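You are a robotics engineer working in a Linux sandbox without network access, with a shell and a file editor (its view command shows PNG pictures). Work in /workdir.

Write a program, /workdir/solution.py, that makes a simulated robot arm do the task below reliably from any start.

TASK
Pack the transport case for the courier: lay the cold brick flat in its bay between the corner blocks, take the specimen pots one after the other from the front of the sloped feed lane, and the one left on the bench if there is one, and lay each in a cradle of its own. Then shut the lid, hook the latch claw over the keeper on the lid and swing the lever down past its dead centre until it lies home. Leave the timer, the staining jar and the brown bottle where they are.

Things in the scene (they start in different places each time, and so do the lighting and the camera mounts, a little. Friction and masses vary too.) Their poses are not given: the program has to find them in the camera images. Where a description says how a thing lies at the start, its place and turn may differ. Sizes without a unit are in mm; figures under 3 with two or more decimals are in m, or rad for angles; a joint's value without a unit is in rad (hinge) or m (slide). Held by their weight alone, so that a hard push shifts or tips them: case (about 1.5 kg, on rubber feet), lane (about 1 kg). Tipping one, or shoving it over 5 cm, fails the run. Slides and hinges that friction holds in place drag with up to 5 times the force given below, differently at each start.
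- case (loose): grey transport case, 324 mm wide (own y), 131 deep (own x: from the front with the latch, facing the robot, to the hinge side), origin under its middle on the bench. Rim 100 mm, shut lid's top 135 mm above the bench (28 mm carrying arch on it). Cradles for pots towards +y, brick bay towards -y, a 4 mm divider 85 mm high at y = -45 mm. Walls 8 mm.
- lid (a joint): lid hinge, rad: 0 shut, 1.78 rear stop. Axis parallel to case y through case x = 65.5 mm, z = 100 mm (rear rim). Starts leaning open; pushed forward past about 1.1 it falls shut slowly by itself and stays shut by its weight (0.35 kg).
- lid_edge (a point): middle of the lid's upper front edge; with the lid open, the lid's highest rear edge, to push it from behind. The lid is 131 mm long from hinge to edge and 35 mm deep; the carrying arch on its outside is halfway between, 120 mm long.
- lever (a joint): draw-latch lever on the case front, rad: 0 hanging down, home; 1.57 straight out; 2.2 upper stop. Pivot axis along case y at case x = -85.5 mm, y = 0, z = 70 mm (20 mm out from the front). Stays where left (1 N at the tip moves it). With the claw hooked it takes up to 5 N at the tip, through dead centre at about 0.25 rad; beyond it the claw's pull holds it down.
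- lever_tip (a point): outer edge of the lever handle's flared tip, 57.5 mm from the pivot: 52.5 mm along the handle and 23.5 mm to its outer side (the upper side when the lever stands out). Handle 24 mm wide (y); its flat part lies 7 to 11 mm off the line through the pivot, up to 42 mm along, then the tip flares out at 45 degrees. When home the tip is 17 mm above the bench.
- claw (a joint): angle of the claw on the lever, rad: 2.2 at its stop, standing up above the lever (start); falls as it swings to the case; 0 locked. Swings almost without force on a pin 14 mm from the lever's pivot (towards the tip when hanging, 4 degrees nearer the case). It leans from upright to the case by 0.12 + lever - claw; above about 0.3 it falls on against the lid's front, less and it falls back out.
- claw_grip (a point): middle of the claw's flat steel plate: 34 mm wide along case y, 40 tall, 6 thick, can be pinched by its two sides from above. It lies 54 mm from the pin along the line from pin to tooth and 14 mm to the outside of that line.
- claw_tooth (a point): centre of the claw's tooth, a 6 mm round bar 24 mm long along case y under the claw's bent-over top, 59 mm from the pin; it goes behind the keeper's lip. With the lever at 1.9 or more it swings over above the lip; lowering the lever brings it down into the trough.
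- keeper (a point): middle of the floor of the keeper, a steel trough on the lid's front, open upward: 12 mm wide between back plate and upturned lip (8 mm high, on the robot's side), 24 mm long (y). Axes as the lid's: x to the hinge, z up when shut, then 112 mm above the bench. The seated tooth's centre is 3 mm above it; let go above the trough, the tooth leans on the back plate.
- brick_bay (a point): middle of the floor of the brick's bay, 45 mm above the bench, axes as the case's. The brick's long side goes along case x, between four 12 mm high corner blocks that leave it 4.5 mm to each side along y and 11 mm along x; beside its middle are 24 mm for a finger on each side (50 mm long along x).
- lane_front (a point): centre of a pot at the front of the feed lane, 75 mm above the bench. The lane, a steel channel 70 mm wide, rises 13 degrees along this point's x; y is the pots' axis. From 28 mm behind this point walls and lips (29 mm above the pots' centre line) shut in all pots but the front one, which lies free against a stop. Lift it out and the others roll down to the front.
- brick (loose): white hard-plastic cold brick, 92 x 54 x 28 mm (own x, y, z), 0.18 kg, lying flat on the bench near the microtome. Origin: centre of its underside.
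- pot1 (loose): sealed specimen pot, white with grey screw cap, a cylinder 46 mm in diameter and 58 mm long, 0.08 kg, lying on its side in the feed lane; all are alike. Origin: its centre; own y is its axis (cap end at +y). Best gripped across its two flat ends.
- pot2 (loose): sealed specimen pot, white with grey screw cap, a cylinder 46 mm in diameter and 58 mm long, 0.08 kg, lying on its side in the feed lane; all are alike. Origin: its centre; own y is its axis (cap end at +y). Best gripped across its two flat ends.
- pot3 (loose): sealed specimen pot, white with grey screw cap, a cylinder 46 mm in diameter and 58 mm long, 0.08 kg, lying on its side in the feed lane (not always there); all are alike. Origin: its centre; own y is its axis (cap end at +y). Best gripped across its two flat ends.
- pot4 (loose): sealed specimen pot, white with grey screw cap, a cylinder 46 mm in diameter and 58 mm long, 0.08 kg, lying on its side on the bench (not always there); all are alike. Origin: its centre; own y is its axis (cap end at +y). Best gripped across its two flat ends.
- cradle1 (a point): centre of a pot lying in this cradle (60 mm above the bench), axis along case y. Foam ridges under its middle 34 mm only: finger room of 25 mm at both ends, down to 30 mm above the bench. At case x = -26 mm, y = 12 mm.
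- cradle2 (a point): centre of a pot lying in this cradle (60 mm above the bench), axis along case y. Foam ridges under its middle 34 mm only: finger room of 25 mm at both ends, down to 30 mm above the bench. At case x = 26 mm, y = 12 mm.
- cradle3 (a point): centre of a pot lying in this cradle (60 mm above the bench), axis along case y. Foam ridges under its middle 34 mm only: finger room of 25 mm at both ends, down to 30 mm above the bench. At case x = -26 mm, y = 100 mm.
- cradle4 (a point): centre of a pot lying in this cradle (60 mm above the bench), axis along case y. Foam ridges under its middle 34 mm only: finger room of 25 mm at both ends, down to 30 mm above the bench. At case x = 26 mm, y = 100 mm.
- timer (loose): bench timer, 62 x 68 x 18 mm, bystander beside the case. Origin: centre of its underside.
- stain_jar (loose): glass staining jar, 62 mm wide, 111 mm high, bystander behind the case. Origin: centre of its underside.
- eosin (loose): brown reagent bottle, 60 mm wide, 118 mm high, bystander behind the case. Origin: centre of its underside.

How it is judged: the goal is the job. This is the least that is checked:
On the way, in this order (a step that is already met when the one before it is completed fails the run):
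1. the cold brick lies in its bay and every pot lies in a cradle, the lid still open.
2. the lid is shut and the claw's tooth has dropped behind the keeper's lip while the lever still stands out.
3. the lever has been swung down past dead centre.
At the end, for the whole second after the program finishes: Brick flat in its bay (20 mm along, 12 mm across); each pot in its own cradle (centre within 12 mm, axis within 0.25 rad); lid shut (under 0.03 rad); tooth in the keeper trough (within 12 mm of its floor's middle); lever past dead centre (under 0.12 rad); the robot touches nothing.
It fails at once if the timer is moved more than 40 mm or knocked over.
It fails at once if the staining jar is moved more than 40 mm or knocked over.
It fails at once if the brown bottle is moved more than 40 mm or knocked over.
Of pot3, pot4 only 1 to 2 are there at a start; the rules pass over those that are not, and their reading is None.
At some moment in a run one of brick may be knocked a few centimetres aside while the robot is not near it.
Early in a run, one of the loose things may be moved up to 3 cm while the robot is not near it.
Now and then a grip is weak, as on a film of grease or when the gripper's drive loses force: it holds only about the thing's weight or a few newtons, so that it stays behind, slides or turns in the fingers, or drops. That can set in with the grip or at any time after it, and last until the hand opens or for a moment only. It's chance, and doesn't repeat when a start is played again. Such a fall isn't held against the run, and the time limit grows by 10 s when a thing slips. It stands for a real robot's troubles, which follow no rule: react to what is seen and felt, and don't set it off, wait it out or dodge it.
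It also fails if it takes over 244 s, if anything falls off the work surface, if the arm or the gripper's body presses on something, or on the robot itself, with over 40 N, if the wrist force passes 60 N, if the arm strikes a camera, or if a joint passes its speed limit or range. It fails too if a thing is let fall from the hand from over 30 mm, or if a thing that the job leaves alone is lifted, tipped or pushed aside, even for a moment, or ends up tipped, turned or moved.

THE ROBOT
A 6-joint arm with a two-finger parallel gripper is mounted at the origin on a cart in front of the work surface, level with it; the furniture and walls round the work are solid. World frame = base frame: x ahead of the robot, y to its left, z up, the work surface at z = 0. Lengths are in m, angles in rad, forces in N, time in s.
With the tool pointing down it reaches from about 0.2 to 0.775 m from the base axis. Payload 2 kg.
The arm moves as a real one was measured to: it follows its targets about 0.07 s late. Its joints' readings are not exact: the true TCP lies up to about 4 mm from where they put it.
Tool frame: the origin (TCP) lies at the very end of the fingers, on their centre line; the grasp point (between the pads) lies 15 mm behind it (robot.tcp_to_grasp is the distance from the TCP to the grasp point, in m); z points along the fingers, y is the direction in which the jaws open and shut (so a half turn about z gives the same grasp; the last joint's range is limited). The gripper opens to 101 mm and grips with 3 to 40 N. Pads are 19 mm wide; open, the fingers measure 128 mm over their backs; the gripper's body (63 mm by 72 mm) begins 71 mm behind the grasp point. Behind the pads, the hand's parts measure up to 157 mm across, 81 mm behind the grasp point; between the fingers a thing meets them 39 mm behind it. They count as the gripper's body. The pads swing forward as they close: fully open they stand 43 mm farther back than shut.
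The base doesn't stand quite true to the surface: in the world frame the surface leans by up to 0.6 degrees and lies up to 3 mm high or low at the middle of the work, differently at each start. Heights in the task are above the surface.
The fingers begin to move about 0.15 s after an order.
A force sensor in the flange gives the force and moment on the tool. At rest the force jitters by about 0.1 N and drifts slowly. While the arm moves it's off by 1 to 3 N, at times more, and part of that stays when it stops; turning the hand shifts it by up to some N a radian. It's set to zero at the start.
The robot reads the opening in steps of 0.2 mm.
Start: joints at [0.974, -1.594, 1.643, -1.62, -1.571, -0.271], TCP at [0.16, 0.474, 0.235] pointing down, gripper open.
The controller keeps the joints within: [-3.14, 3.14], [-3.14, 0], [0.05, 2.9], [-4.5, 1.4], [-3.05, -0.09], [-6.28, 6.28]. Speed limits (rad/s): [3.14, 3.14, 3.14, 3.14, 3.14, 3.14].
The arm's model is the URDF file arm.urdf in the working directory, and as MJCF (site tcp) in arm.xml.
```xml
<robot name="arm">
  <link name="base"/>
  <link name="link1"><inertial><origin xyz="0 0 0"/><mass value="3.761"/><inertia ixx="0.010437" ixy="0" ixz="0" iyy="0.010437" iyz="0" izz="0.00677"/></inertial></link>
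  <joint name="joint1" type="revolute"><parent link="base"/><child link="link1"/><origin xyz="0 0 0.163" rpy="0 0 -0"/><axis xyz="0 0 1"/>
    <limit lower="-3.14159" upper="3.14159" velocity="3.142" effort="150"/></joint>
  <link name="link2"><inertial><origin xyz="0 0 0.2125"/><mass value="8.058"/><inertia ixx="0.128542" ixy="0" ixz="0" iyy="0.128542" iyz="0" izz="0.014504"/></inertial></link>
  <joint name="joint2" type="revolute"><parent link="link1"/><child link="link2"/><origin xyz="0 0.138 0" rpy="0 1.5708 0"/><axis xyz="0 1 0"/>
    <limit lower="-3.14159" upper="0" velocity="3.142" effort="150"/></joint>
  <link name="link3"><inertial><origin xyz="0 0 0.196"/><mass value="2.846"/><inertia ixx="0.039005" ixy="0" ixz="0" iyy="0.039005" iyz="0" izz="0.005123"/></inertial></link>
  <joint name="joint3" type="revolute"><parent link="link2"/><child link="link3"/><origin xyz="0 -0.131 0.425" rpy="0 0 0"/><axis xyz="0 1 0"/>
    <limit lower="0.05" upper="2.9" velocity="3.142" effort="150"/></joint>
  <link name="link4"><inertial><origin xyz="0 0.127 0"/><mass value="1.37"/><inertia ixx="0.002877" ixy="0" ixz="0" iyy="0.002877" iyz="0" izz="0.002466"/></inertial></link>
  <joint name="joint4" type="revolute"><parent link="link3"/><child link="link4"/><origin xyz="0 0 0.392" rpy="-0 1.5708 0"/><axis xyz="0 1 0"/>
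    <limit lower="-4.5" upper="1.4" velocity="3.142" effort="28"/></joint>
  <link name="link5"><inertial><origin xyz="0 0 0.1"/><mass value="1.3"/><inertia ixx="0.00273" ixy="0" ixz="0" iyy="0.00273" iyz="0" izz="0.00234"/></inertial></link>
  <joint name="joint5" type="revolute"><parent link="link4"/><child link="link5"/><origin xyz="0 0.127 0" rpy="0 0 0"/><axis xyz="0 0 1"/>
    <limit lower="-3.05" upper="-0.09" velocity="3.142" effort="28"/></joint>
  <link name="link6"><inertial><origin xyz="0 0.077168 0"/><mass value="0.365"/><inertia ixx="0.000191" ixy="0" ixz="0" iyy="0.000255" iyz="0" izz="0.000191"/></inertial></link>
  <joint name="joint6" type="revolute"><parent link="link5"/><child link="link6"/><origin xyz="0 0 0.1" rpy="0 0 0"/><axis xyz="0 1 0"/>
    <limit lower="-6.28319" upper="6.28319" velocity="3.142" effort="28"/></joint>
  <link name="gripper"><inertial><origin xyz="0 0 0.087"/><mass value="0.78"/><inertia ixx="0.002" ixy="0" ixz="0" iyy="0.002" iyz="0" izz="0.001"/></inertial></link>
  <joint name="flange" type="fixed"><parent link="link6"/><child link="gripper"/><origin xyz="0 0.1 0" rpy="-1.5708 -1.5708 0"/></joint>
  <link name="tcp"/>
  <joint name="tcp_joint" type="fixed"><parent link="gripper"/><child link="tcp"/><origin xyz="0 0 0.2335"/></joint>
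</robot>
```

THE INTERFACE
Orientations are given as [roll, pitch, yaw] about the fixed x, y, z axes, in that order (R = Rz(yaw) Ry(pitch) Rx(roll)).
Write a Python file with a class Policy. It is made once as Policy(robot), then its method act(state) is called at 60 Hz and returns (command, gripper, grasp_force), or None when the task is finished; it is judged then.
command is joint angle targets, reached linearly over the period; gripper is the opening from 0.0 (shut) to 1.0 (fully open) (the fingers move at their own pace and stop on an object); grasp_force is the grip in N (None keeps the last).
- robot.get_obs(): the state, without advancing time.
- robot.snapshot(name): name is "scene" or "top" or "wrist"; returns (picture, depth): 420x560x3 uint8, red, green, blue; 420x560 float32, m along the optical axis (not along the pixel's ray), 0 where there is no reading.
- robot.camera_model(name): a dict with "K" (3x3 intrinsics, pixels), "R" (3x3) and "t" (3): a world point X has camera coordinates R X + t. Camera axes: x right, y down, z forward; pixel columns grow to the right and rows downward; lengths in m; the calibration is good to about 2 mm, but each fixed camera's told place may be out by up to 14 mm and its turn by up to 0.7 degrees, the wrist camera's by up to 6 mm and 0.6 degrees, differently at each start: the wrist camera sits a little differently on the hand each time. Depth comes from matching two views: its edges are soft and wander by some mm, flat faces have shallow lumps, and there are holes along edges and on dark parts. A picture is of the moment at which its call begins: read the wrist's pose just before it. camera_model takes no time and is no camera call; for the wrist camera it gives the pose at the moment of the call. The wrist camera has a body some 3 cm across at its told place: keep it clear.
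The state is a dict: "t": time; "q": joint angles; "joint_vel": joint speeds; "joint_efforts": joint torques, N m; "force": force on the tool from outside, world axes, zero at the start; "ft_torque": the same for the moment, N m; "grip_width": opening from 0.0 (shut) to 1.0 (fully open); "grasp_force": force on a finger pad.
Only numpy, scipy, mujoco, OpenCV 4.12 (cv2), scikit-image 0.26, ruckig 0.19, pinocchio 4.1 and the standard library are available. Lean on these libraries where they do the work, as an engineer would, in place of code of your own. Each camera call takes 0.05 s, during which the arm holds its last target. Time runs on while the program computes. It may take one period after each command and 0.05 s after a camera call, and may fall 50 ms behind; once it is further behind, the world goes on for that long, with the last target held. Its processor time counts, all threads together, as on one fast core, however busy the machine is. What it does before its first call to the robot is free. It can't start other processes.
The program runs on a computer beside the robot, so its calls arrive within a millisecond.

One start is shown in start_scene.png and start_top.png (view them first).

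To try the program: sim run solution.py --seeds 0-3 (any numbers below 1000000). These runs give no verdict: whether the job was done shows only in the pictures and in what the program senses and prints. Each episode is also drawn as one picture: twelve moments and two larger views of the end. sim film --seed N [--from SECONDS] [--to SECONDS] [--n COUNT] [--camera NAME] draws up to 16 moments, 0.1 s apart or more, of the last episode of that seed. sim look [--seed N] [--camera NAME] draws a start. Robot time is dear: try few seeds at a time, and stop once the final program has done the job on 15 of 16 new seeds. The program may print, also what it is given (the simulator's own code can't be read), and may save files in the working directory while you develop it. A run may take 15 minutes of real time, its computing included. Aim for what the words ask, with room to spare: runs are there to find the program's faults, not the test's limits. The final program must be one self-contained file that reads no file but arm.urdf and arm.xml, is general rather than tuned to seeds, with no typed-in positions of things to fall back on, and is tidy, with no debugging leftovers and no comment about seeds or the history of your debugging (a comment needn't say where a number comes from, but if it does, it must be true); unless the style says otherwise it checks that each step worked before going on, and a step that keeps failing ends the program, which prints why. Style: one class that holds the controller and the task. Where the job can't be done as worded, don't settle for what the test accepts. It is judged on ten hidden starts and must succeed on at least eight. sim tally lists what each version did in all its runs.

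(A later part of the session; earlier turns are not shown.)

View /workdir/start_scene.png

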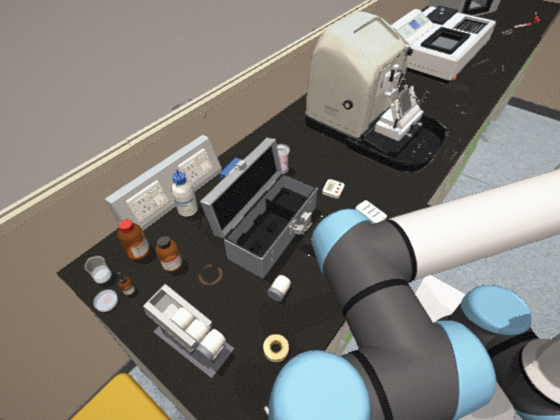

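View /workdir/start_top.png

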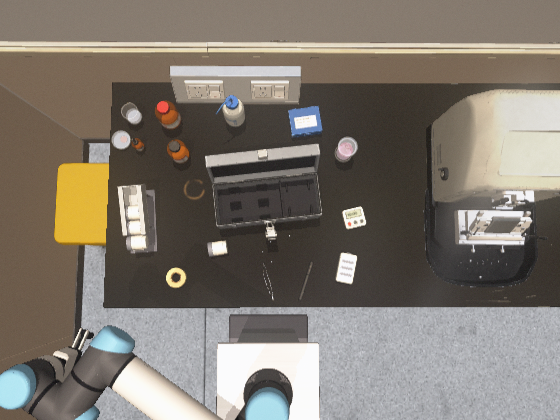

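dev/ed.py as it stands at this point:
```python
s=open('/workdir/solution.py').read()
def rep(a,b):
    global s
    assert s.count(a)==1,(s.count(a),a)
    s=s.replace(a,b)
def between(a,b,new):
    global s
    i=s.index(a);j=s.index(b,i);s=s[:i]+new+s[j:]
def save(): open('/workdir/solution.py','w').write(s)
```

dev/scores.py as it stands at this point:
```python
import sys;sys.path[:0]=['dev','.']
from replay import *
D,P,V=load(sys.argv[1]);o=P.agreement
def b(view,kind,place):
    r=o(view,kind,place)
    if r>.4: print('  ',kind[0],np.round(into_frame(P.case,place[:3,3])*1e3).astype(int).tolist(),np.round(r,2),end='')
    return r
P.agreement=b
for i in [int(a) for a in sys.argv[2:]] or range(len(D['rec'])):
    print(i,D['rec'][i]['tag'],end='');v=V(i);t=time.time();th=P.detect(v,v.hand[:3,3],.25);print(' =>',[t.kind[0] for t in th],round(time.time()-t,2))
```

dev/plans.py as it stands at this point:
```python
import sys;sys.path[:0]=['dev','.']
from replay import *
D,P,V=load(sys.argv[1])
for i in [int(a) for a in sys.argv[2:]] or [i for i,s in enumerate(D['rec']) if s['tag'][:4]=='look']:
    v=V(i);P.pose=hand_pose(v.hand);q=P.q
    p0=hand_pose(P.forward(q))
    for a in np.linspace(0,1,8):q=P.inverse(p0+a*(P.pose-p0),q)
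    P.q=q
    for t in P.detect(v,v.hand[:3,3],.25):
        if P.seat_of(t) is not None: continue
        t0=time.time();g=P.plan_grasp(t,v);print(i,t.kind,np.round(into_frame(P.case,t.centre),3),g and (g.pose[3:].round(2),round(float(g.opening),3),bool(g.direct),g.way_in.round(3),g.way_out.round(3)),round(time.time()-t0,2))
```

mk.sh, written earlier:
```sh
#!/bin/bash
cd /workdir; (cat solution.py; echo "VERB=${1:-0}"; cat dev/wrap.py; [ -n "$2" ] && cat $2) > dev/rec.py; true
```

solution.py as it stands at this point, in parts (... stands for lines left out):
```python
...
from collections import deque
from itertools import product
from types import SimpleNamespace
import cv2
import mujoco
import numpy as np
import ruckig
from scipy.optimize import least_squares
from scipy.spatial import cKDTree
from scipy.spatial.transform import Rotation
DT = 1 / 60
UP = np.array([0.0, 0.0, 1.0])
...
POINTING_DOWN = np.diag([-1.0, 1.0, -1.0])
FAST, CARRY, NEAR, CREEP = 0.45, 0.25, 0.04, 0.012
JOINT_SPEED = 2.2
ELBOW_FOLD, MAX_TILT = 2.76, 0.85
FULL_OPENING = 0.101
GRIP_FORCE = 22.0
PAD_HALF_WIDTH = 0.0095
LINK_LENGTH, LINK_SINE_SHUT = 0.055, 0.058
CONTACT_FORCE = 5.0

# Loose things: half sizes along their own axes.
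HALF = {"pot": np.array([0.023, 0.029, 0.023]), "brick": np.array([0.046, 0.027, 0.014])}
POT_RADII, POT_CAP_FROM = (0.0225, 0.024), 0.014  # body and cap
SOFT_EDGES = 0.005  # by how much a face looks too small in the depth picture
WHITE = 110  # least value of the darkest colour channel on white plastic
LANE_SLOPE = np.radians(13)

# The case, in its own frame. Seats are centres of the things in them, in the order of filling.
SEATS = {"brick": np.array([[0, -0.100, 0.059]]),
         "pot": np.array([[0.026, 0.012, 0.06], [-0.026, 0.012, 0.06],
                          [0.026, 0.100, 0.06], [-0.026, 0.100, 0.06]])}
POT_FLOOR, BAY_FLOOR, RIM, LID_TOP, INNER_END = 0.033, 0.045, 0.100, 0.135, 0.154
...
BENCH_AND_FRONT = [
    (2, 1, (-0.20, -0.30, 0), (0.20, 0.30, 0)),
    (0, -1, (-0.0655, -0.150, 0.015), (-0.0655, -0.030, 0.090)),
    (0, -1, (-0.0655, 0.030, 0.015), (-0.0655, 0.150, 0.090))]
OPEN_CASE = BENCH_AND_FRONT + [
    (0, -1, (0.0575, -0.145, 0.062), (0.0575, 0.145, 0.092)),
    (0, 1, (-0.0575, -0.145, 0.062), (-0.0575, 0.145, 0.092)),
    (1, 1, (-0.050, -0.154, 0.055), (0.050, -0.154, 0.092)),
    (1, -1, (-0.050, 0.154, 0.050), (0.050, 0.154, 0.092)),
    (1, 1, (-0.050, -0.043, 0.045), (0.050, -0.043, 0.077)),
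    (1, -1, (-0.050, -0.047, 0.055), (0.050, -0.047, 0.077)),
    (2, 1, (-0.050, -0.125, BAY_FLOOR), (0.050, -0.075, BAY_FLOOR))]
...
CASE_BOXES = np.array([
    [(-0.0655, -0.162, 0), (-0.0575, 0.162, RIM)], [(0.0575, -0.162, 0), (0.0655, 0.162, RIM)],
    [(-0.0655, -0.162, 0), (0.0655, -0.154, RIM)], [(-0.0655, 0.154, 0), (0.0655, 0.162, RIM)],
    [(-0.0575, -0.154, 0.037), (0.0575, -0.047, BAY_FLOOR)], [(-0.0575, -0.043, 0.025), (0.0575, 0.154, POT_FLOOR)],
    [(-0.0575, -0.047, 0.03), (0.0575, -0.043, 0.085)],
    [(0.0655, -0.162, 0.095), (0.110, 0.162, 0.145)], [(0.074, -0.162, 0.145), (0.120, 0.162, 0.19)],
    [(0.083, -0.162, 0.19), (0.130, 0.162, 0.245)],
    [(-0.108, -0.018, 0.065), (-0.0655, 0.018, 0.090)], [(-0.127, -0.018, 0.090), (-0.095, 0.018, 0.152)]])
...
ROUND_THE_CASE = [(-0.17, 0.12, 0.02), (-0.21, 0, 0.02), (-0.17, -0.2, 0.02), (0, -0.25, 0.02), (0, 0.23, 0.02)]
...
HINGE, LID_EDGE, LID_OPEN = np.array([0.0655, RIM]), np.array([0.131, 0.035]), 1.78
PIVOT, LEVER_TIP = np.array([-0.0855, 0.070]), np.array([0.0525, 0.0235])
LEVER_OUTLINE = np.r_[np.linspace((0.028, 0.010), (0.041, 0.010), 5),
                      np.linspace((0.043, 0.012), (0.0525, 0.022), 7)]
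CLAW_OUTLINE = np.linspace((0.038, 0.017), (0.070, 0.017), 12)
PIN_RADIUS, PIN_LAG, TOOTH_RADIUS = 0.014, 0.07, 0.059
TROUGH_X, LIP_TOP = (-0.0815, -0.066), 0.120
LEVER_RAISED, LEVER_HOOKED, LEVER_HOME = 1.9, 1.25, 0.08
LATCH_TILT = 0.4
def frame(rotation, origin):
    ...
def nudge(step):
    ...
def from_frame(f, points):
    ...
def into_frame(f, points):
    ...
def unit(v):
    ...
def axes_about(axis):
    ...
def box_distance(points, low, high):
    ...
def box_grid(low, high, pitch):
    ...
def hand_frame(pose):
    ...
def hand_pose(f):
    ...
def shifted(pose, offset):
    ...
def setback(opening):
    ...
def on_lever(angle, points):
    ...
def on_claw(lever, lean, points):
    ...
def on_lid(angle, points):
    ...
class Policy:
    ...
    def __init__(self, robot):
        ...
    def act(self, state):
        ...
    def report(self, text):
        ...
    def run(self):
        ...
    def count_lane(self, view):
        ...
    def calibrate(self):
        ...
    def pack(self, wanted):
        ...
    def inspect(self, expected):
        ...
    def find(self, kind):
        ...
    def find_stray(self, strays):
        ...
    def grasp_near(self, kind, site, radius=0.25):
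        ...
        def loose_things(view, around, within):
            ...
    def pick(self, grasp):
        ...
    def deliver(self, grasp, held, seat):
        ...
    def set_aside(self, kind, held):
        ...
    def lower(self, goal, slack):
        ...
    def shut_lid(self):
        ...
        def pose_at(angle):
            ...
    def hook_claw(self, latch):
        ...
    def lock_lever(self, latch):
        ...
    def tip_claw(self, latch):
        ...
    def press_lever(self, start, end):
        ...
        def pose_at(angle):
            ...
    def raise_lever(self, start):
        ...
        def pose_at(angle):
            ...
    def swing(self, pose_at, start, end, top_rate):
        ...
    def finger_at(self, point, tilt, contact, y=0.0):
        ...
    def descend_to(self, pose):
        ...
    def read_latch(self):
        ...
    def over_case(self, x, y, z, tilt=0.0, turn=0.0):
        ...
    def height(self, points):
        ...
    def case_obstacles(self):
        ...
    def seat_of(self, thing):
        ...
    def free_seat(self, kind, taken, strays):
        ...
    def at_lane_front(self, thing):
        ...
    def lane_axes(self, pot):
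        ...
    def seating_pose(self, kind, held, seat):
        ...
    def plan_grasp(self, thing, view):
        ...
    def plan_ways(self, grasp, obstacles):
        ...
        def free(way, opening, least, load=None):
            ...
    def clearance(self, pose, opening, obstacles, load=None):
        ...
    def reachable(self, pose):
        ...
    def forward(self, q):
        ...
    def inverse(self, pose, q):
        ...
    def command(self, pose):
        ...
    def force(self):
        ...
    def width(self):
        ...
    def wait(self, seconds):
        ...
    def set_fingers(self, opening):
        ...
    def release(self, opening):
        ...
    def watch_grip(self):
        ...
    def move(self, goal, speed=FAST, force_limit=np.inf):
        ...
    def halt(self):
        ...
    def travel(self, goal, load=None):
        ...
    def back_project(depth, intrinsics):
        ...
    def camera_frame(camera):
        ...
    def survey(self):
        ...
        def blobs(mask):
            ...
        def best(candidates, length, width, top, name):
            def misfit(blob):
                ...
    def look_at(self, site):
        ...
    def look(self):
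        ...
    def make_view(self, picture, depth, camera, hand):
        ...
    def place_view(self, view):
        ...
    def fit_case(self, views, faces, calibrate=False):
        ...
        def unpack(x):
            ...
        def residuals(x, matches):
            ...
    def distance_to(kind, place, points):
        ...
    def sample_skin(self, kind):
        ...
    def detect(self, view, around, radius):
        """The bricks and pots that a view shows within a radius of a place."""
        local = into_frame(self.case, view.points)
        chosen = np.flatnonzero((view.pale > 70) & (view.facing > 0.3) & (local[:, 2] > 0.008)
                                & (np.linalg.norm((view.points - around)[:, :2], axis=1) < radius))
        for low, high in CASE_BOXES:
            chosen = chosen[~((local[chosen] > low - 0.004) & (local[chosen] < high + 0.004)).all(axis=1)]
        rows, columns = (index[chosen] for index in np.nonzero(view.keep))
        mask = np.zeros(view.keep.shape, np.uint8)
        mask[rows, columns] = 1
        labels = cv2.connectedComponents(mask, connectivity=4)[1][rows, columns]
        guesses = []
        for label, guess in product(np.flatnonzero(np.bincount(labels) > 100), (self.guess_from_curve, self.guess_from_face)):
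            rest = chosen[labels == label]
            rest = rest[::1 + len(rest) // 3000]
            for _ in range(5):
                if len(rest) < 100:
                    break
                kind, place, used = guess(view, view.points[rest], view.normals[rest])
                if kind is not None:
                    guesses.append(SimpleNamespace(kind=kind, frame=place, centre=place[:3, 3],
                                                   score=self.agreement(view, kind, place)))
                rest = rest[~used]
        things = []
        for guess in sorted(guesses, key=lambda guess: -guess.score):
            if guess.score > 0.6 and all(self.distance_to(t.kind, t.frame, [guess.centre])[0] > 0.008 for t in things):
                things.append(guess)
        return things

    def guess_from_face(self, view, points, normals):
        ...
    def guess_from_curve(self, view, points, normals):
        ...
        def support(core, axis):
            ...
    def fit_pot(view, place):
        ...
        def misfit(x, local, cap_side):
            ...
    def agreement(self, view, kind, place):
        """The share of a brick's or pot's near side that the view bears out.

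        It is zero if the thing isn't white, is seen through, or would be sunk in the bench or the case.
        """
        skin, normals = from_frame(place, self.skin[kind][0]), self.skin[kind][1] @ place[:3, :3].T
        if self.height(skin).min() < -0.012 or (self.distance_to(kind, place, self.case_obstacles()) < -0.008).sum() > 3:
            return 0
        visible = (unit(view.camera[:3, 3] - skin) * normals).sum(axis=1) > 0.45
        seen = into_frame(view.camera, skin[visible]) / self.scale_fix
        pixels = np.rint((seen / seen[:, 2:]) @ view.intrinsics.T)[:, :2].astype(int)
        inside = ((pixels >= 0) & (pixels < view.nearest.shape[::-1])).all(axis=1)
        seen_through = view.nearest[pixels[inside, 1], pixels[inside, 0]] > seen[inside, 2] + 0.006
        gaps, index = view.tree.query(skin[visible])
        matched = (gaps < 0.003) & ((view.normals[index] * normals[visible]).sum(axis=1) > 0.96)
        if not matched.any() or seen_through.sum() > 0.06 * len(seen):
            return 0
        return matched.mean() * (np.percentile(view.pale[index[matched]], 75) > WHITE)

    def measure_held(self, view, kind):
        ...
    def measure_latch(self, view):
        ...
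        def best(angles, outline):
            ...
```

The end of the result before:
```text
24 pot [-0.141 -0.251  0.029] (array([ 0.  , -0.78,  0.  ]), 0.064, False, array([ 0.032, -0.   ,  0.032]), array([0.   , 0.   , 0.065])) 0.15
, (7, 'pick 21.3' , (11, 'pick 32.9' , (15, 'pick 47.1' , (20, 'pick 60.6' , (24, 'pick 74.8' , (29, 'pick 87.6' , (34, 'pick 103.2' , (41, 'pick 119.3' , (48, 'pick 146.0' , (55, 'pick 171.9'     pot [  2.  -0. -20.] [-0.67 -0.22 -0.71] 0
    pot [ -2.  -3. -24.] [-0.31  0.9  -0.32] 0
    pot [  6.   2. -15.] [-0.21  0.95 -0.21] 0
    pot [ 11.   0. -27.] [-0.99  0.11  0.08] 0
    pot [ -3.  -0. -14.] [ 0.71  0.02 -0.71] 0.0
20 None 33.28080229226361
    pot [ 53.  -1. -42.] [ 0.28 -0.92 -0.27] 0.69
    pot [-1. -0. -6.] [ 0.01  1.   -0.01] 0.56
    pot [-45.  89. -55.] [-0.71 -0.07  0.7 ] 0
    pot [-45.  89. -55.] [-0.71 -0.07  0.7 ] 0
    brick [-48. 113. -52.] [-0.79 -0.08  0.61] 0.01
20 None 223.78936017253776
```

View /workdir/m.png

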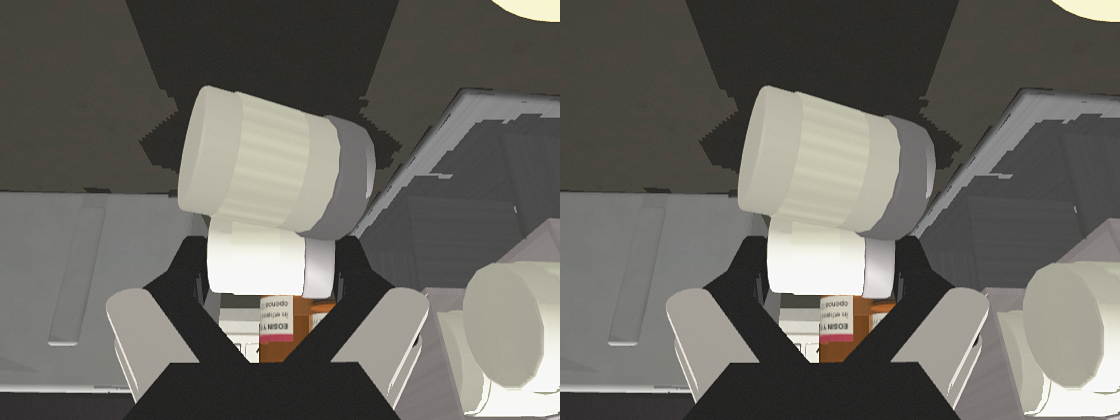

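```bash
cd /workdir; cat > dev/ed14.py <<'E'
from ed import *
rep('''        return matched.mean() * (np.percentile(view.pale[index[matched]], 75) > WHITE)
''','''        # A pot seen end on may show only its grey cap; bottle caps stand higher than the case's rim.
        end_on = kind == "pot" and np.median(abs(normals[visible][matched] @ place[:3, 1])) > 0.9
        shade = GREY if end_on and self.height(skin).max() < RIM + 0.005 else WHITE
        return matched.mean() * (np.percentile(view.pale[index[matched]], 75) > shade)
''')
rep('''WHITE = 110  # least value of the darkest colour channel on white plastic''','''WHITE, GREY = 110, 45  # least value of the darkest colour channel on white plastic and on a pot's cap''')
rep('(view.pale > 70)','(view.pale > GREY)')
save()
E
python3 dev/ed14.py; python3 dev/scores.py data/r_2211477.pkl | awk -F'=>' '{print substr($1,1,170) " =>" $2}' | head -45
(echo 'LEV=1'; cat dev/up.py) > dev/i1.py; dev/mk.sh 0 dev/i1.py; cp dev/rec.py dev/recA.py;  sim run dev/recA.py --seeds 2 | grep -v "contact.*0.012$"
```

```text
0 look_at 1.9   p [-135, 216, 23] 0.83   p [-121, 320, 75] 0.88   p [-76, 318, 87] 0.66   p [-31, 314, 98] 0.69  => ['p', 'p', 'p', 'p'] 0.28
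1 look_at 2.9   p [-134, 215, 23] 0.86   p [-120, 319, 75] 0.83   p [-75, 316, 86] 0.58  => ['p', 'p'] 0.29
2 calibrate 6.2   p [-134, 217, 25] 0.53  => [] 0.11
3 calibrate 7.8  => [] 0.09
4 calibrate 9.5   p [-132, 215, 22] 0.75  => ['p'] 0.07
5 calibrate 10.5   b [22, 181, 62] 0.47  => [] 0.26
6 look_at 16.9   b [-130, -324, 14] 0.95  => ['b'] 0.34
7 pick 21.3   p [-135, -333, 18] 0.44   p [-128, -314, 18] 0.42   b [-131, -323, 26] 0.93  => ['b'] 0.18
8 inspect 25.7   p [-134, 205, 21] 0.79  => ['p'] 0.13
9 inspect 27.1  => [] 0.12
10 look_at 28.6   b [-128, -300, 14] 0.93  => ['b'] 0.33
11 pick 32.9   p [-134, -309, 17] 0.46   b [-129, -299, 25] 0.91  => ['b'] 0.18
12 deliver 36.6   p [0, -109, 136] 0.46   b [1, -98, 144] 0.89   p [154, -281, 54] 0.41  => ['b'] 0.37
13 inspect 41.9   p [-135, 205, 21] 0.73   b [-10, -101, 59] 0.95  => ['b', 'p'] 0.21
14 look_at 43.4   p [-131, 206, 21] 0.85   p [-116, 311, 73] 0.83   p [-71, 308, 83] 0.64   p [-26, 301, 94] 0.66  => ['p', 'p', 'p', 'p'] 0.26
15 pick 47.1   p [-131, 206, 21] 0.87   p [-118, 311, 84] 0.84  => ['p', 'p'] 0.23
16 inspect 51.8   p [-134, 204, 21] 0.77   p [-69, 204, 21] 0.79   b [-10, -102, 59] 0.92  => ['b', 'p', 'p'] 0.17
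17 inspect 53.3   p [-70, 204, 21] 0.7   b [-11, -101, 60] 0.9  => ['b', 'p'] 0.28
18 look_at 54.6   p [-133, 205, 20] 0.8   p [-119, 309, 72] 0.82   p [-73, 316, 83] 0.69   p [-69, 205, 21] 0.87  => ['p', 'p', 'p', 'p'] 0.2
19 look_at 55.8   p [-132, 205, 21] 0.81   p [-118, 309, 72] 0.87   p [-69, 205, 20] 0.81   p [-73, 310, 83] 0.69  => ['p', 'p', 'p', 'p'] 0.33
20 pick 60.6   p [-131, 204, 20] 0.7   p [-67, 205, 32] 0.56   p [175, 219, 47] 0.76  => ['p', 'p'] 0.33
21 deliver 64.1   b [-10, -101, 59] 0.93   p [28, 12, 151] 0.81  => ['b', 'p'] 0.31
22 inspect 69.5   p [-134, 205, 22] 0.79   b [-10, -101, 59] 0.93   p [26, 12, 58] 0.83  => ['b', 'p', 'p'] 0.26
23 look_at 71.0   p [-131, 207, 21] 0.84   p [-117, 311, 73] 0.86   p [-72, 307, 83] 0.7   b [12, 299, 67] 0.87  => ['b', 'p', 'p', 'p'] 0.25
24 pick 74.8   p [-131, 206, 21] 0.81   p [-119, 311, 84] 0.86  => ['p', 'p'] 0.23
25 inspect 79.5   b [-10, -102, 59] 0.93   p [26, 11, 58] 0.87  => ['b', 'p'] 0.2
26 inspect 80.9   b [-10, -101, 60] 0.92   p [26, 13, 59] 0.85  => ['b', 'p'] 0.21
27 look_at 82.1   p [-179, 235, 21] 0.43   p [27, 14, 58] 0.79  => ['p'] 0.38
28 look_at 83.8   p [-178, 233, 21] 0.87   p [-118, 307, 72] 0.83  => ['p', 'p'] 0.29
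29 pick 87.6   p [-178, 234, 21] 0.85   p [-120, 307, 84] 0.87  => ['p', 'p'] 0.26
30 deliver 90.9   b [-8, -101, 59] 0.9   p [-25, 13, 153] 0.9  => ['b', 'p'] 0.18
31 inspect 96.2   b [-11, -102, 59] 0.93   p [-26, 13, 59] 0.85   p [26, 12, 59] 0.86  => ['b', 'p', 'p'] 0.23
32 look_at 97.8   p [-216, 114, 21] 0.48   p [-178, 234, 21] 0.81  => ['p'] 0.29
33 look_at 98.8   p [-222, 104, 20] 0.85   p [-179, 233, 21] 0.87  => ['p', 'p'] 0.29
34 pick 103.2   p [-178, 233, 32] 0.86  => ['p'] 0.41
35 inspect 108.4   b [-10, -101, 59] 0.93   p [-26, -7, 58] 0.86   p [-21, 63, 56] 0.79   p [26, 9, 58] 0.84  => ['b', 'p', 'p', 'p'] 0.17
36 look_at 109.2   b [-9, -102, 59] 0.92   p [-26, -7, 58] 0.86   p [-20, 63, 56] 0.82   p [26, 8, 59] 0.92  => ['b', 'p', 'p', 'p'] 0.18
37 look_at 110.7   b [-9, -101, 59] 0.94   p [-21, 64, 56] 0.85   p [-25, -8, 58] 0.9   p [27, 9, 59] 0.91  => ['b', 'p', 'p', 'p'] 0.31
38 look_at 112.0   p [-21, 64, 56] 0.88   p [27, 9, 59] 0.89   p [-26, -9, 58] 0.87  => ['p', 'p', 'p'] 0.4
39 look_at 114.0   p [-222, 103, 21] 0.82  => ['p'] 0.27
40 look_at 115.2   p [-222, 103, 20] 0.86  => ['p'] 0.17
41 pick 119.3   p [-222, 102, 32] 0.89  => ['p'] 0.08
42 deliver 123.1   b [-8, -101, 59] 0.9   p [-25, -8, 58] 0.58   p [-20, 64, 56] 0.72   p [-25, 12, 153] 0.84  => ['b', 'p', 'p'] 0.24
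43 deliver 125.7   b [-8, -101, 59] 0.91   p [-25, -9, 58] 0.59   p [-20, 64, 56] 0.72   p [-25, 12, 153] 0.9  => ['b', 'p', 'p'] 0.22
44 deliver 128.3   b [-8, -100, 59] 0.9   p [-25, -9, 58] 0.6   p [-20, 64, 56] 0.7   p [-25, 12, 153] 0.85  => ['b', 'p', 'p', 'p'] 0.16
seed 2: ran (170.59 s, 2.99 s of it while the program computed)
  peaks (forces smoothed over 0.04 s; joint_speed as a share of its limit): {'wrist_N': 11.58, 'joint_speed': 0.7}
  printed:
       case [ 0.559 -0.067  0.001] -0.091 [0.9985 0.9985 0.9966]
      14.6 s  wrist camera corrected by [-2.7 -4.  -1.9] mm
      14.6 s  pots: 2 in the lane, 1 on the bench
        pick brick [-0.141 -0.252  0.014] [-0.49 -0.    0.  ] 0.072 True
        held (array([2.4, 0.7, 1.4]), array([-0.03, -1.  ,  0.  ]), array([ 0., -0., -1.])) 0.0538
      22.1 s  no proper grip on the brick
        pick brick [-0.142 -0.251  0.014] [-0.46 -0.    0.  ] 0.072 True
        held (array([  1.3,   0.7, -10.2]), array([-0.02, -1.  ,  0.01]), array([ 0.  , -0.01, -1.  ])) 0.0535
        held (array([  0.7,  -0.4, -10.2]), array([-0.02, -1.  ,  0.01]), array([ 0.  , -0.01, -1.  ])) 0.0535
        inspect 38.1 [('b', 0, -97, 59)]
      38.1 s  seated: 1 brick, 0 pots; lying wrong in the case: 0
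        pick pot [-0.15   0.446  0.074] [ 0.11 -0.    0.  ] 0.076 True
        held (array([ -1. ,   0.4, -13.9]), array([ 0.01,  1.  , -0.01]), array([-0.  , -0.01, -1.  ])) 0.0577
        held (array([ -1. ,   0.4, -13.9]), array([-0.02, -1.  ,  0.01]), array([-0.  , -0.01, -1.  ])) 0.0577
        inspect 53.6 [('b', 11, -104, 59), ('p', 27, 12, 59)]
      53.6 s  seated: 1 brick, 1 pots; lying wrong in the case: 0
        pick pot [-0.15   0.446  0.074] [ 0.12 -0.    0.  ] 0.076 True
        held (array([ -0.8,   0.4, -13.8]), array([ 0.01,  1.  , -0.01]), array([-0.  , -0.01, -1.  ])) 0.0579
        held (array([ -0.8,   0.3, -13.7]), array([-0.01, -1.  ,  0.01]), array([-0.  , -0.01, -1.  ])) 0.0579
        inspect 68.4 [('b', 11, -104, 59), ('p', -25, 12, 58), ('p', 27, 12, 59)]
      68.4 s  seated: 1 brick, 2 pots; lying wrong in the case: 0
        pick pot [-0.144  0.232  0.021] [-1.03  0.78 -0.  ] 0.064 False
        held (array([ -1. ,   0.3, -13. ]), array([ 0.7 , -0.02, -0.71]), array([-0.71,  0.  , -0.7 ])) 0.045
      ** stood upright
        inspect 86.6 [('b', 11, -103, 59), ('p', -26, 13, 58), ('p', 27, 12, 59)]
        inspect 88.0 [('b', 11, -104, 59), ('p', -26, 13, 59), ('p', 26, 12, 59)]
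      88.0 s  seated: 1 brick, 2 pots; lying wrong in the case: 0
        pick pot [-0.143 -0.251  0.029] [0.   0.78 0.  ] 0.064 False
        held (array([ -2.9,  -0.1, -14.7]), array([ 0.7 , -0.  ,  0.71]), array([0., 1., 0.])) 0.0452
     100.4 s  laying the pot on the bench for a new grip
        inspect 109.4 [('b', 11, -103, 59), ('p', -26, 12, 58), ('p', 27, 12, 59)]
        inspect 110.8 [('b', 11, -105, 59), ('p', 26, 11, 58), ('p', -26, 13, 59)]
     110.8 s  seated: 1 brick, 2 pots; lying wrong in the case: 0
        pick pot [-0.143 -0.251  0.021] [-1.55 -0.    0.  ] 0.076 True
        held (array([ -1.7,   0.3, -14.2]), array([ 0.  ,  1.  , -0.01]), array([-0.  , -0.01, -1.  ])) 0.0579
        held (array([ -1.7,   0.3, -14.2]), array([-0.01, -1.  ,  0.01]), array([-0.  , -0.01, -1.  ])) 0.0579
        inspect 127.2 [('b', 11, -103, 59), ('p', 27, 96, 59), ('p', -25, 12, 58), ('p', 27, 13, 58)]
     127.2 s  seated: 1 brick, 3 pots; lying wrong in the case: 0
     127.2 s  all is packed
       case shift [ 0.7 -0.  -1.5] [-0.004  0.001 -0.001]
     135.2 s  lid shut, lever 2.07 rad, tooth at [-95. 135.] mm
     142.8 s  lid shut, lever 1.44 rad, tooth at [-139.  110.] mm
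      ** lever pulled down
     149.5 s  lid shut, lever 2.04 rad, tooth at [-98. 134.] mm
     154.9 s  lid shut, lever 2.03 rad, tooth at [-72. 128.] mm
     161.9 s  lid shut, lever 1.28 rad, tooth at [-73. 118.] mm
     161.9 s  the tooth is behind the keeper's lip
     169.2 s  lid shut, lever 0.03 rad, tooth at [-77. 115.] mm
     169.2 s  done: the case is packed, shut and latched
    data/r_2216143.pkl
seed 2 drawn, picture: /workdir/pics/film_14_2.png
1 run
```

```bash
cd /workdir; python3 dev/plans.py data/r_2211477.pkl 20 | tail -1; (cat solution.py; cat <<'E'
_P=Policy
class Policy(_P):
    def run(s):
        s.survey();f=lambda p:np.round(into_frame(s.case,p)*[1e3,1e3,2e3]).astype(int).tolist()
        print('case',s.case[:2,3].round(2),round(s.over_case(0,0,0)[3],2),'lane',s.lane.front[:2].round(2),round(float(np.arctan2(s.lane.direction[1],s.lane.direction[0])),2),'brick',f(s.sites['brick'][0]),len(s.sites['brick']),'pots',[f(p) for p in s.sites['pot']])
        return
        yield
E
) > dev/surv.py; sim run dev/surv.py --seeds 5-28 | grep -v "peaks\|printed\|drawn" | paste - - | cut -c1-9,24-
```

```bash
cd /workdir; sed -n 150,560p solution.py
```

```text
20 pot [-0.131  0.204  0.02 ] (array([-0.38, -0.  ,  0.  ]), 0.076, True, array([-0.   , -0.   ,  0.045]), array([0.   , 0.   , 0.065])) 0.12
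seed 5: r5 s of it while the program computed)	    case [0.6  0.03] -0.06 lane [0.46 0.4 ] 0.14 brick [-162, -270, 30] 3 pots [[-138, 118, 45]]
seed 6: r  case [ 0.59 -0.07] -0.04 lane [0.5  0.32] 0.17 brick [-121, -221, 35] 3 pots [[-121, -221, 35], [-185, 232, 44]]
seed 7: r  case [0.57 0.03] -0.07 lane [0.45 0.37] 0.21 brick [-102, -297, 33] 2 pots []
seed 8: r  case [0.59 0.08] 0.06 lane [0.51 0.32] 0.16 brick [-205, -391, 30] 3 pots [[-198, 93, 41]]
seed 9: r  case [ 0.58 -0.03] 0.03 lane [0.5  0.42] 0.25 brick [-154, -179, 32] 3 pots [[-149, 243, 46]]
seed 10:    case [0.6  0.02] -0.08 lane [0.46 0.37] 0.35 brick [-110, -342, 29] 4 pots [[-60, -141, 72], [-165, 141, 41]]
seed 11: .06 s of it while the program computed)	    case [0.54 0.08] -0.13 lane [0.4 0.4] 0.17 brick [-92, -376, 31] 2 pots []
seed 12:    case [0.58 0.1 ] -0.08 lane [0.46 0.39] 0.23 brick [-101, -358, 30] 2 pots []
seed 13:    case [0.61 0.04] -0.07 lane [0.47 0.42] -0.06 brick [-164, -356, 33] 3 pots [[-171, 106, 44]]
seed 14:    case [ 0.6  -0.04] 0.08 lane [0.52 0.37] 0.18 brick [-191, -158, 32] 3 pots [[-119, 276, 45]]
seed 15: 05 s of it while the program computed)	    case [0.6  0.02] -0.11 lane [0.47 0.36] 0.18 brick [-105, -332, 27] 5 pots [[-18, -100, 69], [-83, 5, 71], [-160, 187, 49]]
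seed 16:    case [0.59 0.02] -0.02 lane [0.48 0.32] 0.25 brick [-147, -333, 32] 3 pots [[-200, 123, 40]]
seed 17:    case [0.58 0.01] -0.02 lane [0.44 0.32] 0.18 brick [-150, -282, 30] 3 pots [[-133, 194, 42]]
seed 18:    case [0.57 0.1 ] -0.07 lane [0.47 0.33] 0.22 brick [-177, -352, 33] 3 pots [[-168, 60, 47]]
seed 19:    case [0.6  0.02] -0.09 lane [0.42 0.42] 0.27 brick [-172, -288, 32] 3 pots [[-192, 183, 46]]
seed 20:    case [ 0.58 -0.06] -0.01 lane [0.44 0.34] 0.33 brick [-165, -242, 30] 3 pots [[-159, 209, 46]]
seed 21:    case [0.6  0.08] -0.09 lane [0.5  0.39] 0.04 brick [-182, -395, 33] 3 pots [[-146, 51, 48]]
seed 22:    case [ 0.59 -0.03] 0.02 lane [0.46 0.4 ] 0.35 brick [-175, -216, 32] 5 pots [[-55, -117, 74], [-144, 231, 43]]
seed 23:    case [ 0.6  -0.01] -0.12 lane [0.46 0.41] 0.11 brick [-163, -225, 29] 3 pots [[-228, 176, 41]]
seed 24:    case [0.56 0.03] 0.02 lane [0.49 0.36] 0.08 brick [-144, -271, 27] 4 pots [[-160, 151, 45]]
seed 25:    case [ 0.58 -0.01] -0.02 lane [0.45 0.4 ] 0.28 brick [-157, -278, 31] 3 pots [[-187, 190, 42]]
seed 26:    case [ 0.58 -0.04] 0.03 lane [0.48 0.39] -0.05 brick [-219, -231, 32] 3 pots [[-143, 211, 38]]
seed 27:    case [0.6  0.01] -0.02 lane [0.49 0.41] 0.27 brick [-148, -357, 28] 3 pots [[-147, 206, 47]]
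seed 28:    case [0.6  0.09] -0.12 lane [0.49 0.34] 0.18 brick [-166, -335, 32] 3 pots [[-209, 77, 45]]
24 run
```

```text
    return PIVOT + np.asarray(points) @ np.array([[-s, -c], [-c, s]])


def on_claw(lever, lean, points):
    s, c = np.sin(lean), np.cos(lean)
    return on_lever(lever - PIN_LAG, (PIN_RADIUS, 0)) + np.asarray(points) @ np.array([[s, c], [-c, s]])


def on_lid(angle, points):
    s, c = np.sin(angle), np.cos(angle)
    return HINGE + np.asarray(points) @ np.array([[-c, s], [s, c]])


class Policy:
    """Controller and task. Steps that take time are generators that yield once per period."""

    def __init__(self, robot):
        cv2.setNumThreads(1)
        self.robot = robot
        self.model = mujoco.MjModel.from_xml_path("arm.xml")
        self.data = mujoco.MjData(self.model)
        self.rng = np.random.default_rng(0)
        self.skin = {kind: self.sample_skin(kind) for kind in HALF}
        self.case_points = np.vstack([box_grid(low, high, 0.008) for low, high in CASE_BOXES])
        self.forces = deque(maxlen=2)
        self.state = self.q = self.pose = self.parked = None
        self.opening = FULL_OPENING
        self.mount_fix = np.eye(4)       # from the wrist camera's told frame to its true one
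        self.scale_fix = np.ones(3)      # of its points, along its own axes
        self.case = None
        self.lane = None                 # front of the lane, and the level direction up it
        self.sites = {}                  # per kind: places where a loose one may lie
        self.clutter = np.empty((0, 3))  # what the last look saw, to keep clear of
        self.grip = None                 # width of the thing in the hand
        self.lost_at = None              # where a thing last left the hand by accident
        self.spare = None                # a free place on the bench, and the clutter round it
        self.job = self.run()

    def act(self, state):
        self.state = state
        self.forces.append(np.array(state["force"]))
        try:
            next(self.job)
        except StopIteration:
            return None
        except RuntimeError as reason:
            self.report(f"stopped: {reason}")
            return None
        return self.q, self.opening / FULL_OPENING, GRIP_FORCE

    def report(self, text):
        print(f"{self.state['t']:6.1f} s  {text}")

    # ------------------------------------------------------------------ the task

    def run(self):
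        self.q = np.array(self.state["q"])
        self.pose = self.parked = hand_pose(self.forward(self.q))
        self.survey()
        views = []
        for site in [self.lane.front] + self.sites["pot"]:
            views.append((yield from self.look_at(site)))
        views += yield from self.calibrate()
        for view in views:
            self.place_view(view)
        in_lane = self.count_lane(views[0])
        on_bench = [thing.centre for view in views for thing in self.detect(view, view.hand[:3, 3], 0.35)
                    if thing.kind == "pot" and self.height(thing.centre) < 0.04][-1:]
        self.report(f"pots: {in_lane} in the lane, {len(on_bench)} on the bench")
        self.sites["pot"] = [self.lane.front] + on_bench
        yield from self.pack({"brick": 1, "pot": in_lane + len(on_bench)})
        latch = yield from self.shut_lid()
        latch = yield from self.hook_claw(latch)
        yield from self.lock_lever(latch)
        self.report("done: the case is packed, shut and latched")

    def count_lane(self, view):
        """Find the lane's front pot, and count the row by the crowns that show between the lips."""
        things = self.detect(view, self.lane.front, 0.1)
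        front = min(filter(self.at_lane_front, things), key=lambda t: t.centre @ self.lane.direction, default=None)
        if front is None:
            raise RuntimeError("no pot is seen at the front of the lane")
        along, across, above = ((view.points - front.centre) @ self.lane_axes(front)).T
        radius = HALF["pot"][0]
        crowns = along[(abs(across) < 0.01) & (abs(above - radius) < 0.006) & (view.facing > 0.5)]
        count = 1
        while np.count_nonzero(abs(crowns - 2 * radius * count) < 0.008) > 20:
            count += 1
        self.lane.front = front.centre
        return count

    def calibrate(self):
        """Correct the wrist camera by viewing the case from several sides and touching its floor."""
        views = []
        for y, z, turn in ((0.02, 0.29, -np.pi), (0.02, 0.29, -np.pi / 2), (0.02, 0.29, 0), (-0.06, 0.18, 0)):
            yield from self.travel(self.over_case(-0.015, y, z, turn=turn))
            views.append((yield from self.look()))
        self.fit_case(views, OPEN_CASE, calibrate=True)
        self.opening = 0.0
        x, y, _ = SEATS["brick"][0]
        yield from self.travel(self.over_case(x, y, BAY_FLOOR + 0.04))
        yield from self.move(self.over_case(x, y, BAY_FLOOR + 0.012), NEAR, CONTACT_FORCE)
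        touch = yield from self.move(self.over_case(x, y, BAY_FLOOR - 0.015), CREEP, CONTACT_FORCE)
        if touch is None:
            raise RuntimeError("the floor of the brick's bay is not where it is seen")
        error = (self.height(touch) - BAY_FLOOR) * self.case[:3, 2]
        self.mount_fix[:3, 3] += error @ views[-1].told[:3, :3]
        self.case[:3, 3] += error
        yield from self.move(self.over_case(x, y, RIM + 0.03))
        self.report(f"wrist camera corrected by {np.round(self.mount_fix[:3, 3] * 1e3, 1)} mm")
        return views

    def pack(self, wanted):
        """Fetch things until the case is seen to hold all of them, each in its seat."""
        taken, strays = {kind: set() for kind in SEATS}, []
        setbacks = 0
        while True:
            missing = [kind for kind in wanted if len(taken[kind]) < wanted[kind]]
            if not missing and not strays:
                self.report("all is packed")
                return
            if setbacks > 6:
                raise RuntimeError("packing keeps failing")
            grasp = yield from (self.find_stray(strays) if strays else self.find(missing[0]))
            kind = grasp.thing.kind
            others = [t for t in strays if np.linalg.norm(t.centre - grasp.thing.centre) > 0.02]
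            seat = self.free_seat(kind, taken[kind], others)
            seated = sum(map(len, taken.values()))
            try:
                held = yield from self.pick(grasp)
                if held is not None:
                    yield from self.deliver(grasp, held, seat)
                elif not strays:
                    setbacks += 1
                    continue
            except InterruptedError:
                self.report(f"the {kind} has slipped from the hand")
                self.sites[kind].insert(0, np.r_[self.lost_at[:2], 0.04])
                yield from self.move(shifted(self.pose, 0.04 * UP), CARRY)
            taken, strays = yield from self.inspect(seated + max(len(strays), 1))
            setbacks += sum(map(len, taken.values())) <= seated

    def inspect(self, expected):
        """Look into the case, from a second place too if it seems to hold fewer things than expected.

        Returns the seats that are taken, per kind, and the things in the case that are not seated.
        """
        self.opening = FULL_OPENING
        things = []
        for x, z in ((-0.01, 0.21), (0.04, 0.27)):
            yield from self.travel(self.over_case(x, 0, z))
            view = yield from self.look()
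            self.fit_case([view], OPEN_CASE)
            things += [thing for thing in self.detect(view, self.case[:3, 3], 0.22)
                       if (abs(into_frame(self.case, thing.centre)[:2]) < (0.07, 0.165)).all()
                       and all(np.linalg.norm(thing.centre - known.centre) > 0.025 for known in things)]
            if len(things) >= expected:
                break
        taken = {kind: {self.seat_of(t) for t in things if t.kind == kind} - {None} for kind in SEATS}
        strays = [thing for thing in things if self.seat_of(thing) is None]
        self.report(f"seated: {len(taken['brick'])} brick, {len(taken['pot'])} pots; "
                    f"lying wrong in the case: {len(strays)}")
        return taken, strays

    def find(self, kind):
        """Go through the likely places, then search further; returns a grasp on a loose thing."""
        for search in ("known places", "top camera", "round the case"):
            if search == "top camera":
                yield from self.travel(self.parked)
                yield from self.wait(0.2)
                self.survey()
                self.sites["pot"].append(self.lane.front)
            elif search == "round the case":
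                self.sites[kind] = list(from_frame(self.case, ROUND_THE_CASE))
            sites = self.sites[kind]
            while sites:
                grasp = yield from self.grasp_near(kind, sites.pop(0))
                if grasp is not None:
                    if self.at_lane_front(grasp.thing):
                        sites.insert(0, grasp.thing.centre)
                    return grasp
        raise RuntimeError(f"a {kind} is still missing, and none is seen where the hand can get at it")

    def find_stray(self, strays):
        """A grasp on one of the things that lie wrong in the case, the uppermost first."""
        for stray in sorted(strays, key=lambda t: -t.centre[2]):
            grasp = yield from self.grasp_near(stray.kind, stray.centre, 0.06)
            if grasp is not None:
                return grasp
        raise RuntimeError(f"a {strays[0].kind} lies wrong in the case, with no room for the fingers beside it")

    def grasp_near(self, kind, site, radius=0.25):
        """A grasp on the loose thing nearest to a site, measured from right above it if it can be."""
        def loose_things(view, around, within):
            things = [t for t in self.detect(view, around, within + 0.05) if t.kind == kind
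                      and self.seat_of(t) is None and np.linalg.norm((t.centre - around)[:2]) < within]
            return sorted(things, key=lambda t: np.linalg.norm(t.centre - around))

        view = yield from self.look_at(site)
        for thing in loose_things(view, site, radius):
            grasp = self.plan_grasp(thing, view)
            if grasp is not None and np.linalg.norm((thing.centre - site)[:2]) > 0.05:
                closer = yield from self.look_at(thing.centre)
                again = loose_things(closer, thing.centre, 0.05)
                if again:
                    grasp = self.plan_grasp(again[0], closer)
            if grasp is not None:
                if self.spare is None:
                    self.spare = SimpleNamespace(place=grasp.thing.centre, clutter=self.clutter)
                return grasp
        return None

    def pick(self, grasp):
        """Grip, see that the thing comes along, and lift. Returns its frame in the hand, or None."""
        thing, hand = grasp.thing, hand_frame(grasp.pose)
        above = shifted(grasp.pose, grasp.way_in)
        self.opening = grasp.opening
        yield from self.travel(above)
        yield from self.wait(0.1)
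        if (yield from self.move(grasp.pose, NEAR, CONTACT_FORCE)) is None:
            yield from self.set_fingers(0.0)
            if abs(self.width() - grasp.width) < 0.004 and self.state["grasp_force"] > GRIP_FORCE / 2:
                self.grip = self.width()
                yield from self.move(shifted(grasp.pose, 0.012 * unit(grasp.way_out)), NEAR)
                planned = np.linalg.inv(hand) @ thing.frame
                seen = self.measure_held((yield from self.look()), thing.kind)
                held = planned if seen is None else seen
                if held[2, 3] - planned[2, 3] < 0.005:
                    yield from self.move(shifted(grasp.pose, grasp.way_out), 3 * NEAR)
                    return held
                yield from self.move(grasp.pose, NEAR / 2, CONTACT_FORCE)
        self.report(f"no proper grip on the {thing.kind}")
        self.sites[thing.kind].insert(0, thing.centre)
        yield from self.release(grasp.opening)
        yield from self.move(above, 3 * NEAR)
        return None

    def deliver(self, grasp, held, seat):
        """Lay the held thing in a seat, or on the bench if it can't go in the way it is held."""
        kind = grasp.thing.kind
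        for _ in range(2 if grasp.direct and seat is not None else 0):
            goal = self.seating_pose(kind, held, seat)
            hover = shifted(goal, (RIM + 0.03 + HALF[kind][2] - seat[2]) * UP)
            yield from self.travel(hover, load=(kind, held))
            view = yield from self.look()
            self.fit_case([view], OPEN_CASE)
            seen = self.measure_held(view, kind)
            if seen is None:
                break
            held = seen
            goal = self.seating_pose(kind, held, seat)
            if (abs(held[1, 1]) < 0.99 or abs(goal[4]) > 0.4
                    or self.clearance(goal, self.grip, self.case_obstacles()) < 0.001):
                break
            yield from self.move(np.r_[goal[:2], self.pose[2], goal[3:]], CARRY)
            if (yield from self.lower(goal, 0.005)):
                return
            self.report(f"the {kind} meets something above its seat")
            yield from self.move(np.r_[self.pose[:2], hover[2], self.pose[3:]], 3 * NEAR)
        yield from self.set_aside(kind, held)

    def set_aside(self, kind, held):
        """Put the held thing on the spare place, flat if the hand can tilt that far, for a new grip."""
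        self.report(f"laying the {kind} on the bench for a new grip")
        # The thing's directions that may point up, in the hand's frame, with its half height that way.
        if kind == "brick":
            rests = [(held[:3, axis], HALF[kind][axis]) for axis in (2, 1, 0)]
        else:
            rests = [(unit(UP - held[:3, 1] * held[2, 1]), HALF[kind][0]), (held[:3, 1], HALF[kind][1])]
        top, half_height = next((rest for rest in rests if abs(rest[0][2]) > np.cos(MAX_TILT + 0.08)), rests[0])
        level = Rotation.align_vectors([UP], [POINTING_DOWN @ top * -np.sign(top[2])])[0]
        centre = self.spare.place + (half_height - self.height(self.spare.place)) * UP
        obstacles = np.vstack([self.case_obstacles(), self.spare.clutter[self.height(self.spare.clutter) > 0.01]])
        options = []
        for heading in np.arange(-4, 3) * np.pi / 4:
            rotation = (Rotation.from_rotvec(heading * UP) * level).as_matrix() @ POINTING_DOWN
            pose = hand_pose(frame(rotation, centre - rotation @ held[:3, 3]))
            if self.reachable(pose):
                room = min(self.clearance(pose, self.grip, obstacles), 0.015)
                options.append((room - 0.001 * abs(heading), pose))
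        if not options:
            raise RuntimeError(f"the {kind} can't be laid down the way it is held")
        goal = max(options, key=lambda option: option[0])[1]
        yield from self.travel(shifted(goal, 0.06 * UP), load=(kind, held))
        yield from self.lower(goal, np.inf)
        self.sites[kind].insert(0, centre)

    def lower(self, goal, slack):
        """Lower the held thing until it rests and let go; False if it rests over slack too high."""
        for above, speed in ((0.055, 2 * NEAR), (0.004, NEAR), (-0.003, CREEP)):
            touch = yield from self.move(shifted(goal, above * UP), speed, CONTACT_FORCE)
            if touch is not None:
                if touch[2] - goal[2] > slack:
                    return False
                break
        yield from self.release(min(self.grip + 0.008, FULL_OPENING))
        yield from self.move(shifted(self.pose, 0.05 * UP), 3 * NEAR)
        return True

    def shut_lid(self):
        """Draw the lid forward from behind with the side of the shut fingers until it falls."""
        tilt = 0.2

        def pose_at(angle):
            # The fingers slide toward the edge as they go, so that their friction helps and can't jam it.
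            overlap = np.interp(angle, (1.3, LID_OPEN), (0.012, 0.022))
            overhang = overlap * np.tan(max(angle + tilt - np.pi / 2, 0))
            spot = on_lid(angle, LID_EDGE + (-overlap, overhang))
            return self.finger_at(spot, tilt, (-PAD_HALF_WIDTH, 0), y=0.045)

        self.opening = 0.0
        start, over = pose_at(LID_OPEN + 0.08), self.case[2, 3] + 0.27
        for release in (0.9, 0.7):
            yield from self.travel(np.r_[start[:2], over, start[3:]])
            yield from self.move(start, 2 * NEAR, 2 * CONTACT_FORCE)
            yield from self.swing(pose_at, LID_OPEN + 0.08, release, 0.5)
            yield from self.move(np.r_[self.pose[:2], over, self.pose[3:]])
            yield from self.move(self.over_case(-0.15, 0.045, 0.25, 0.5))
            for _ in range(4):
                latch = yield from self.read_latch()
                if latch.lid_shut:
                    return latch
                yield from self.wait(0.7)
        raise RuntimeError("the lid does not shut")

    def hook_claw(self, latch):
        """Tip the claw against the lid and lower the lever until the tooth is behind the lip."""
        for _ in range(6):
            over_trough = TROUGH_X[0] < latch.tooth[0] < TROUGH_X[1]
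            if over_trough and latch.tooth[1] < LIP_TOP + 0.001:
                self.report("the tooth is behind the keeper's lip")
                return latch
            if over_trough:
                yield from self.press_lever(latch.lever, min(LEVER_HOOKED, latch.lever - 0.15))
            elif latch.lever < LEVER_RAISED - 0.05:
                yield from self.raise_lever(latch.lever)
            else:
                yield from self.tip_claw(latch)
            latch = yield from self.read_latch()
        raise RuntimeError("the claw does not hook over the keeper")

    def lock_lever(self, latch):
        for _ in range(3):
            yield from self.press_lever(latch.lever, -0.03)
            latch = yield from self.read_latch()
            if not (latch.lid_shut and TROUGH_X[0] < latch.tooth[0] < TROUGH_X[1]):
                raise RuntimeError("the claw has come off the keeper")
            if latch.lever < LEVER_HOME:
                return
        raise RuntimeError("the lever does not go home")

    def tip_claw(self, latch):
        """Push the claw's plate until the tooth is about to meet the keeper's back plate."""
        tilt, contact = 0.25, (0.064, 0.017)
        pin_x = on_claw(latch.lever, 0, (0, 0))[0]
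        lean = np.arcsin((np.mean(TROUGH_X) - 0.001 - pin_x) / TOOTH_RADIUS)
        x_end, z = on_claw(latch.lever, lean, contact)
        x_start = on_claw(latch.lever, latch.lean, contact)[0] - 0.012
        start = self.finger_at((x_start, z), tilt, (PAD_HALF_WIDTH, 0))
        yield from self.descend_to(start)
        yield from self.move(self.finger_at((x_end, z), tilt, (PAD_HALF_WIDTH, 0)), NEAR / 2, CONTACT_FORCE)
        yield from self.wait(0.3)
        yield from self.move(shifted(self.pose, -0.015 * self.case[:3, 0]), NEAR)

    def press_lever(self, start, end):
        """Swing the lever down with the end of the shut fingers on its tip."""
        def pose_at(angle):
            # The fingers lean into the tip's path and slide a little along it, so that friction helps.
            tilt = np.clip(0.5 * (1.25 - angle), -LATCH_TILT, LATCH_TILT)
            ahead = np.interp(angle, (0, 0.8, 1.2, 2.1), (-0.003, 0.002, 0.002, -0.004))
            # Near home the flare is steeper than the fingers' end, and meets their far edge first.
            rise = (PAD_HALF_WIDTH - ahead) * np.tan(max(np.pi / 4 - tilt - angle, 0))
            return self.finger_at(on_lever(angle, LEVER_TIP), tilt, (ahead, -rise))

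        yield from self.descend_to(pose_at(start + 0.1))
        yield from self.swing(pose_at, start + 0.1, end, 0.6)
        yield from self.move(shifted(self.pose, -0.025 * hand_frame(self.pose)[:3, 2]), CARRY)

    def raise_lever(self, start):
        """Swing the lever up with the side of the shut fingers under its tip."""
        def pose_at(angle):
            behind = np.interp(angle, (1.0, 2.1), (0.016, 0.007))
            return self.finger_at(on_lever(angle, LEVER_TIP), LATCH_TILT, (PAD_HALF_WIDTH + 0.003, behind))

        away = -0.025 * self.case[:3, 0]
        yield from self.descend_to(shifted(pose_at(start - 0.15), away))
        yield from self.move(pose_at(start - 0.15), NEAR, 2 * CONTACT_FORCE)
        yield from self.swing(pose_at, start - 0.15, LEVER_RAISED + 0.15, 0.6)
        yield from self.move(shifted(self.pose, away), CARRY)

    def swing(self, pose_at, start, end, top_rate):
        """Follow a hinged part round, gently at both ends, and stop if it resists too much."""
        rest, angle = self.force(), start
        while abs(end - angle) > 1e-6:
            if np.linalg.norm(self.force() - rest) > (12 if angle < LEVER_HOME else 22):
                self.halt()
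                break
            rate = min(top_rate, 0.15 + 1.5 * abs(angle - start), 0.1 + 1.2 * abs(end - angle))
            angle += np.clip(end - angle, -rate * DT, rate * DT)
            self.command(pose_at(angle))
            yield
        yield from self.wait(0.1)

    def finger_at(self, point, tilt, contact, y=0.0):
        """The pose that puts a spot of the shut fingers, (ahead, behind) the TCP, on the case's (x, z)."""
        s, c = np.sin(tilt), np.cos(tilt)
        x, z = point - np.asarray(contact) @ np.array([[c, s], [-s, c]])
        return self.over_case(x, y, z, tilt)

    def descend_to(self, pose):
        """From the place where the latch is viewed, go over a pose and down to it."""
```

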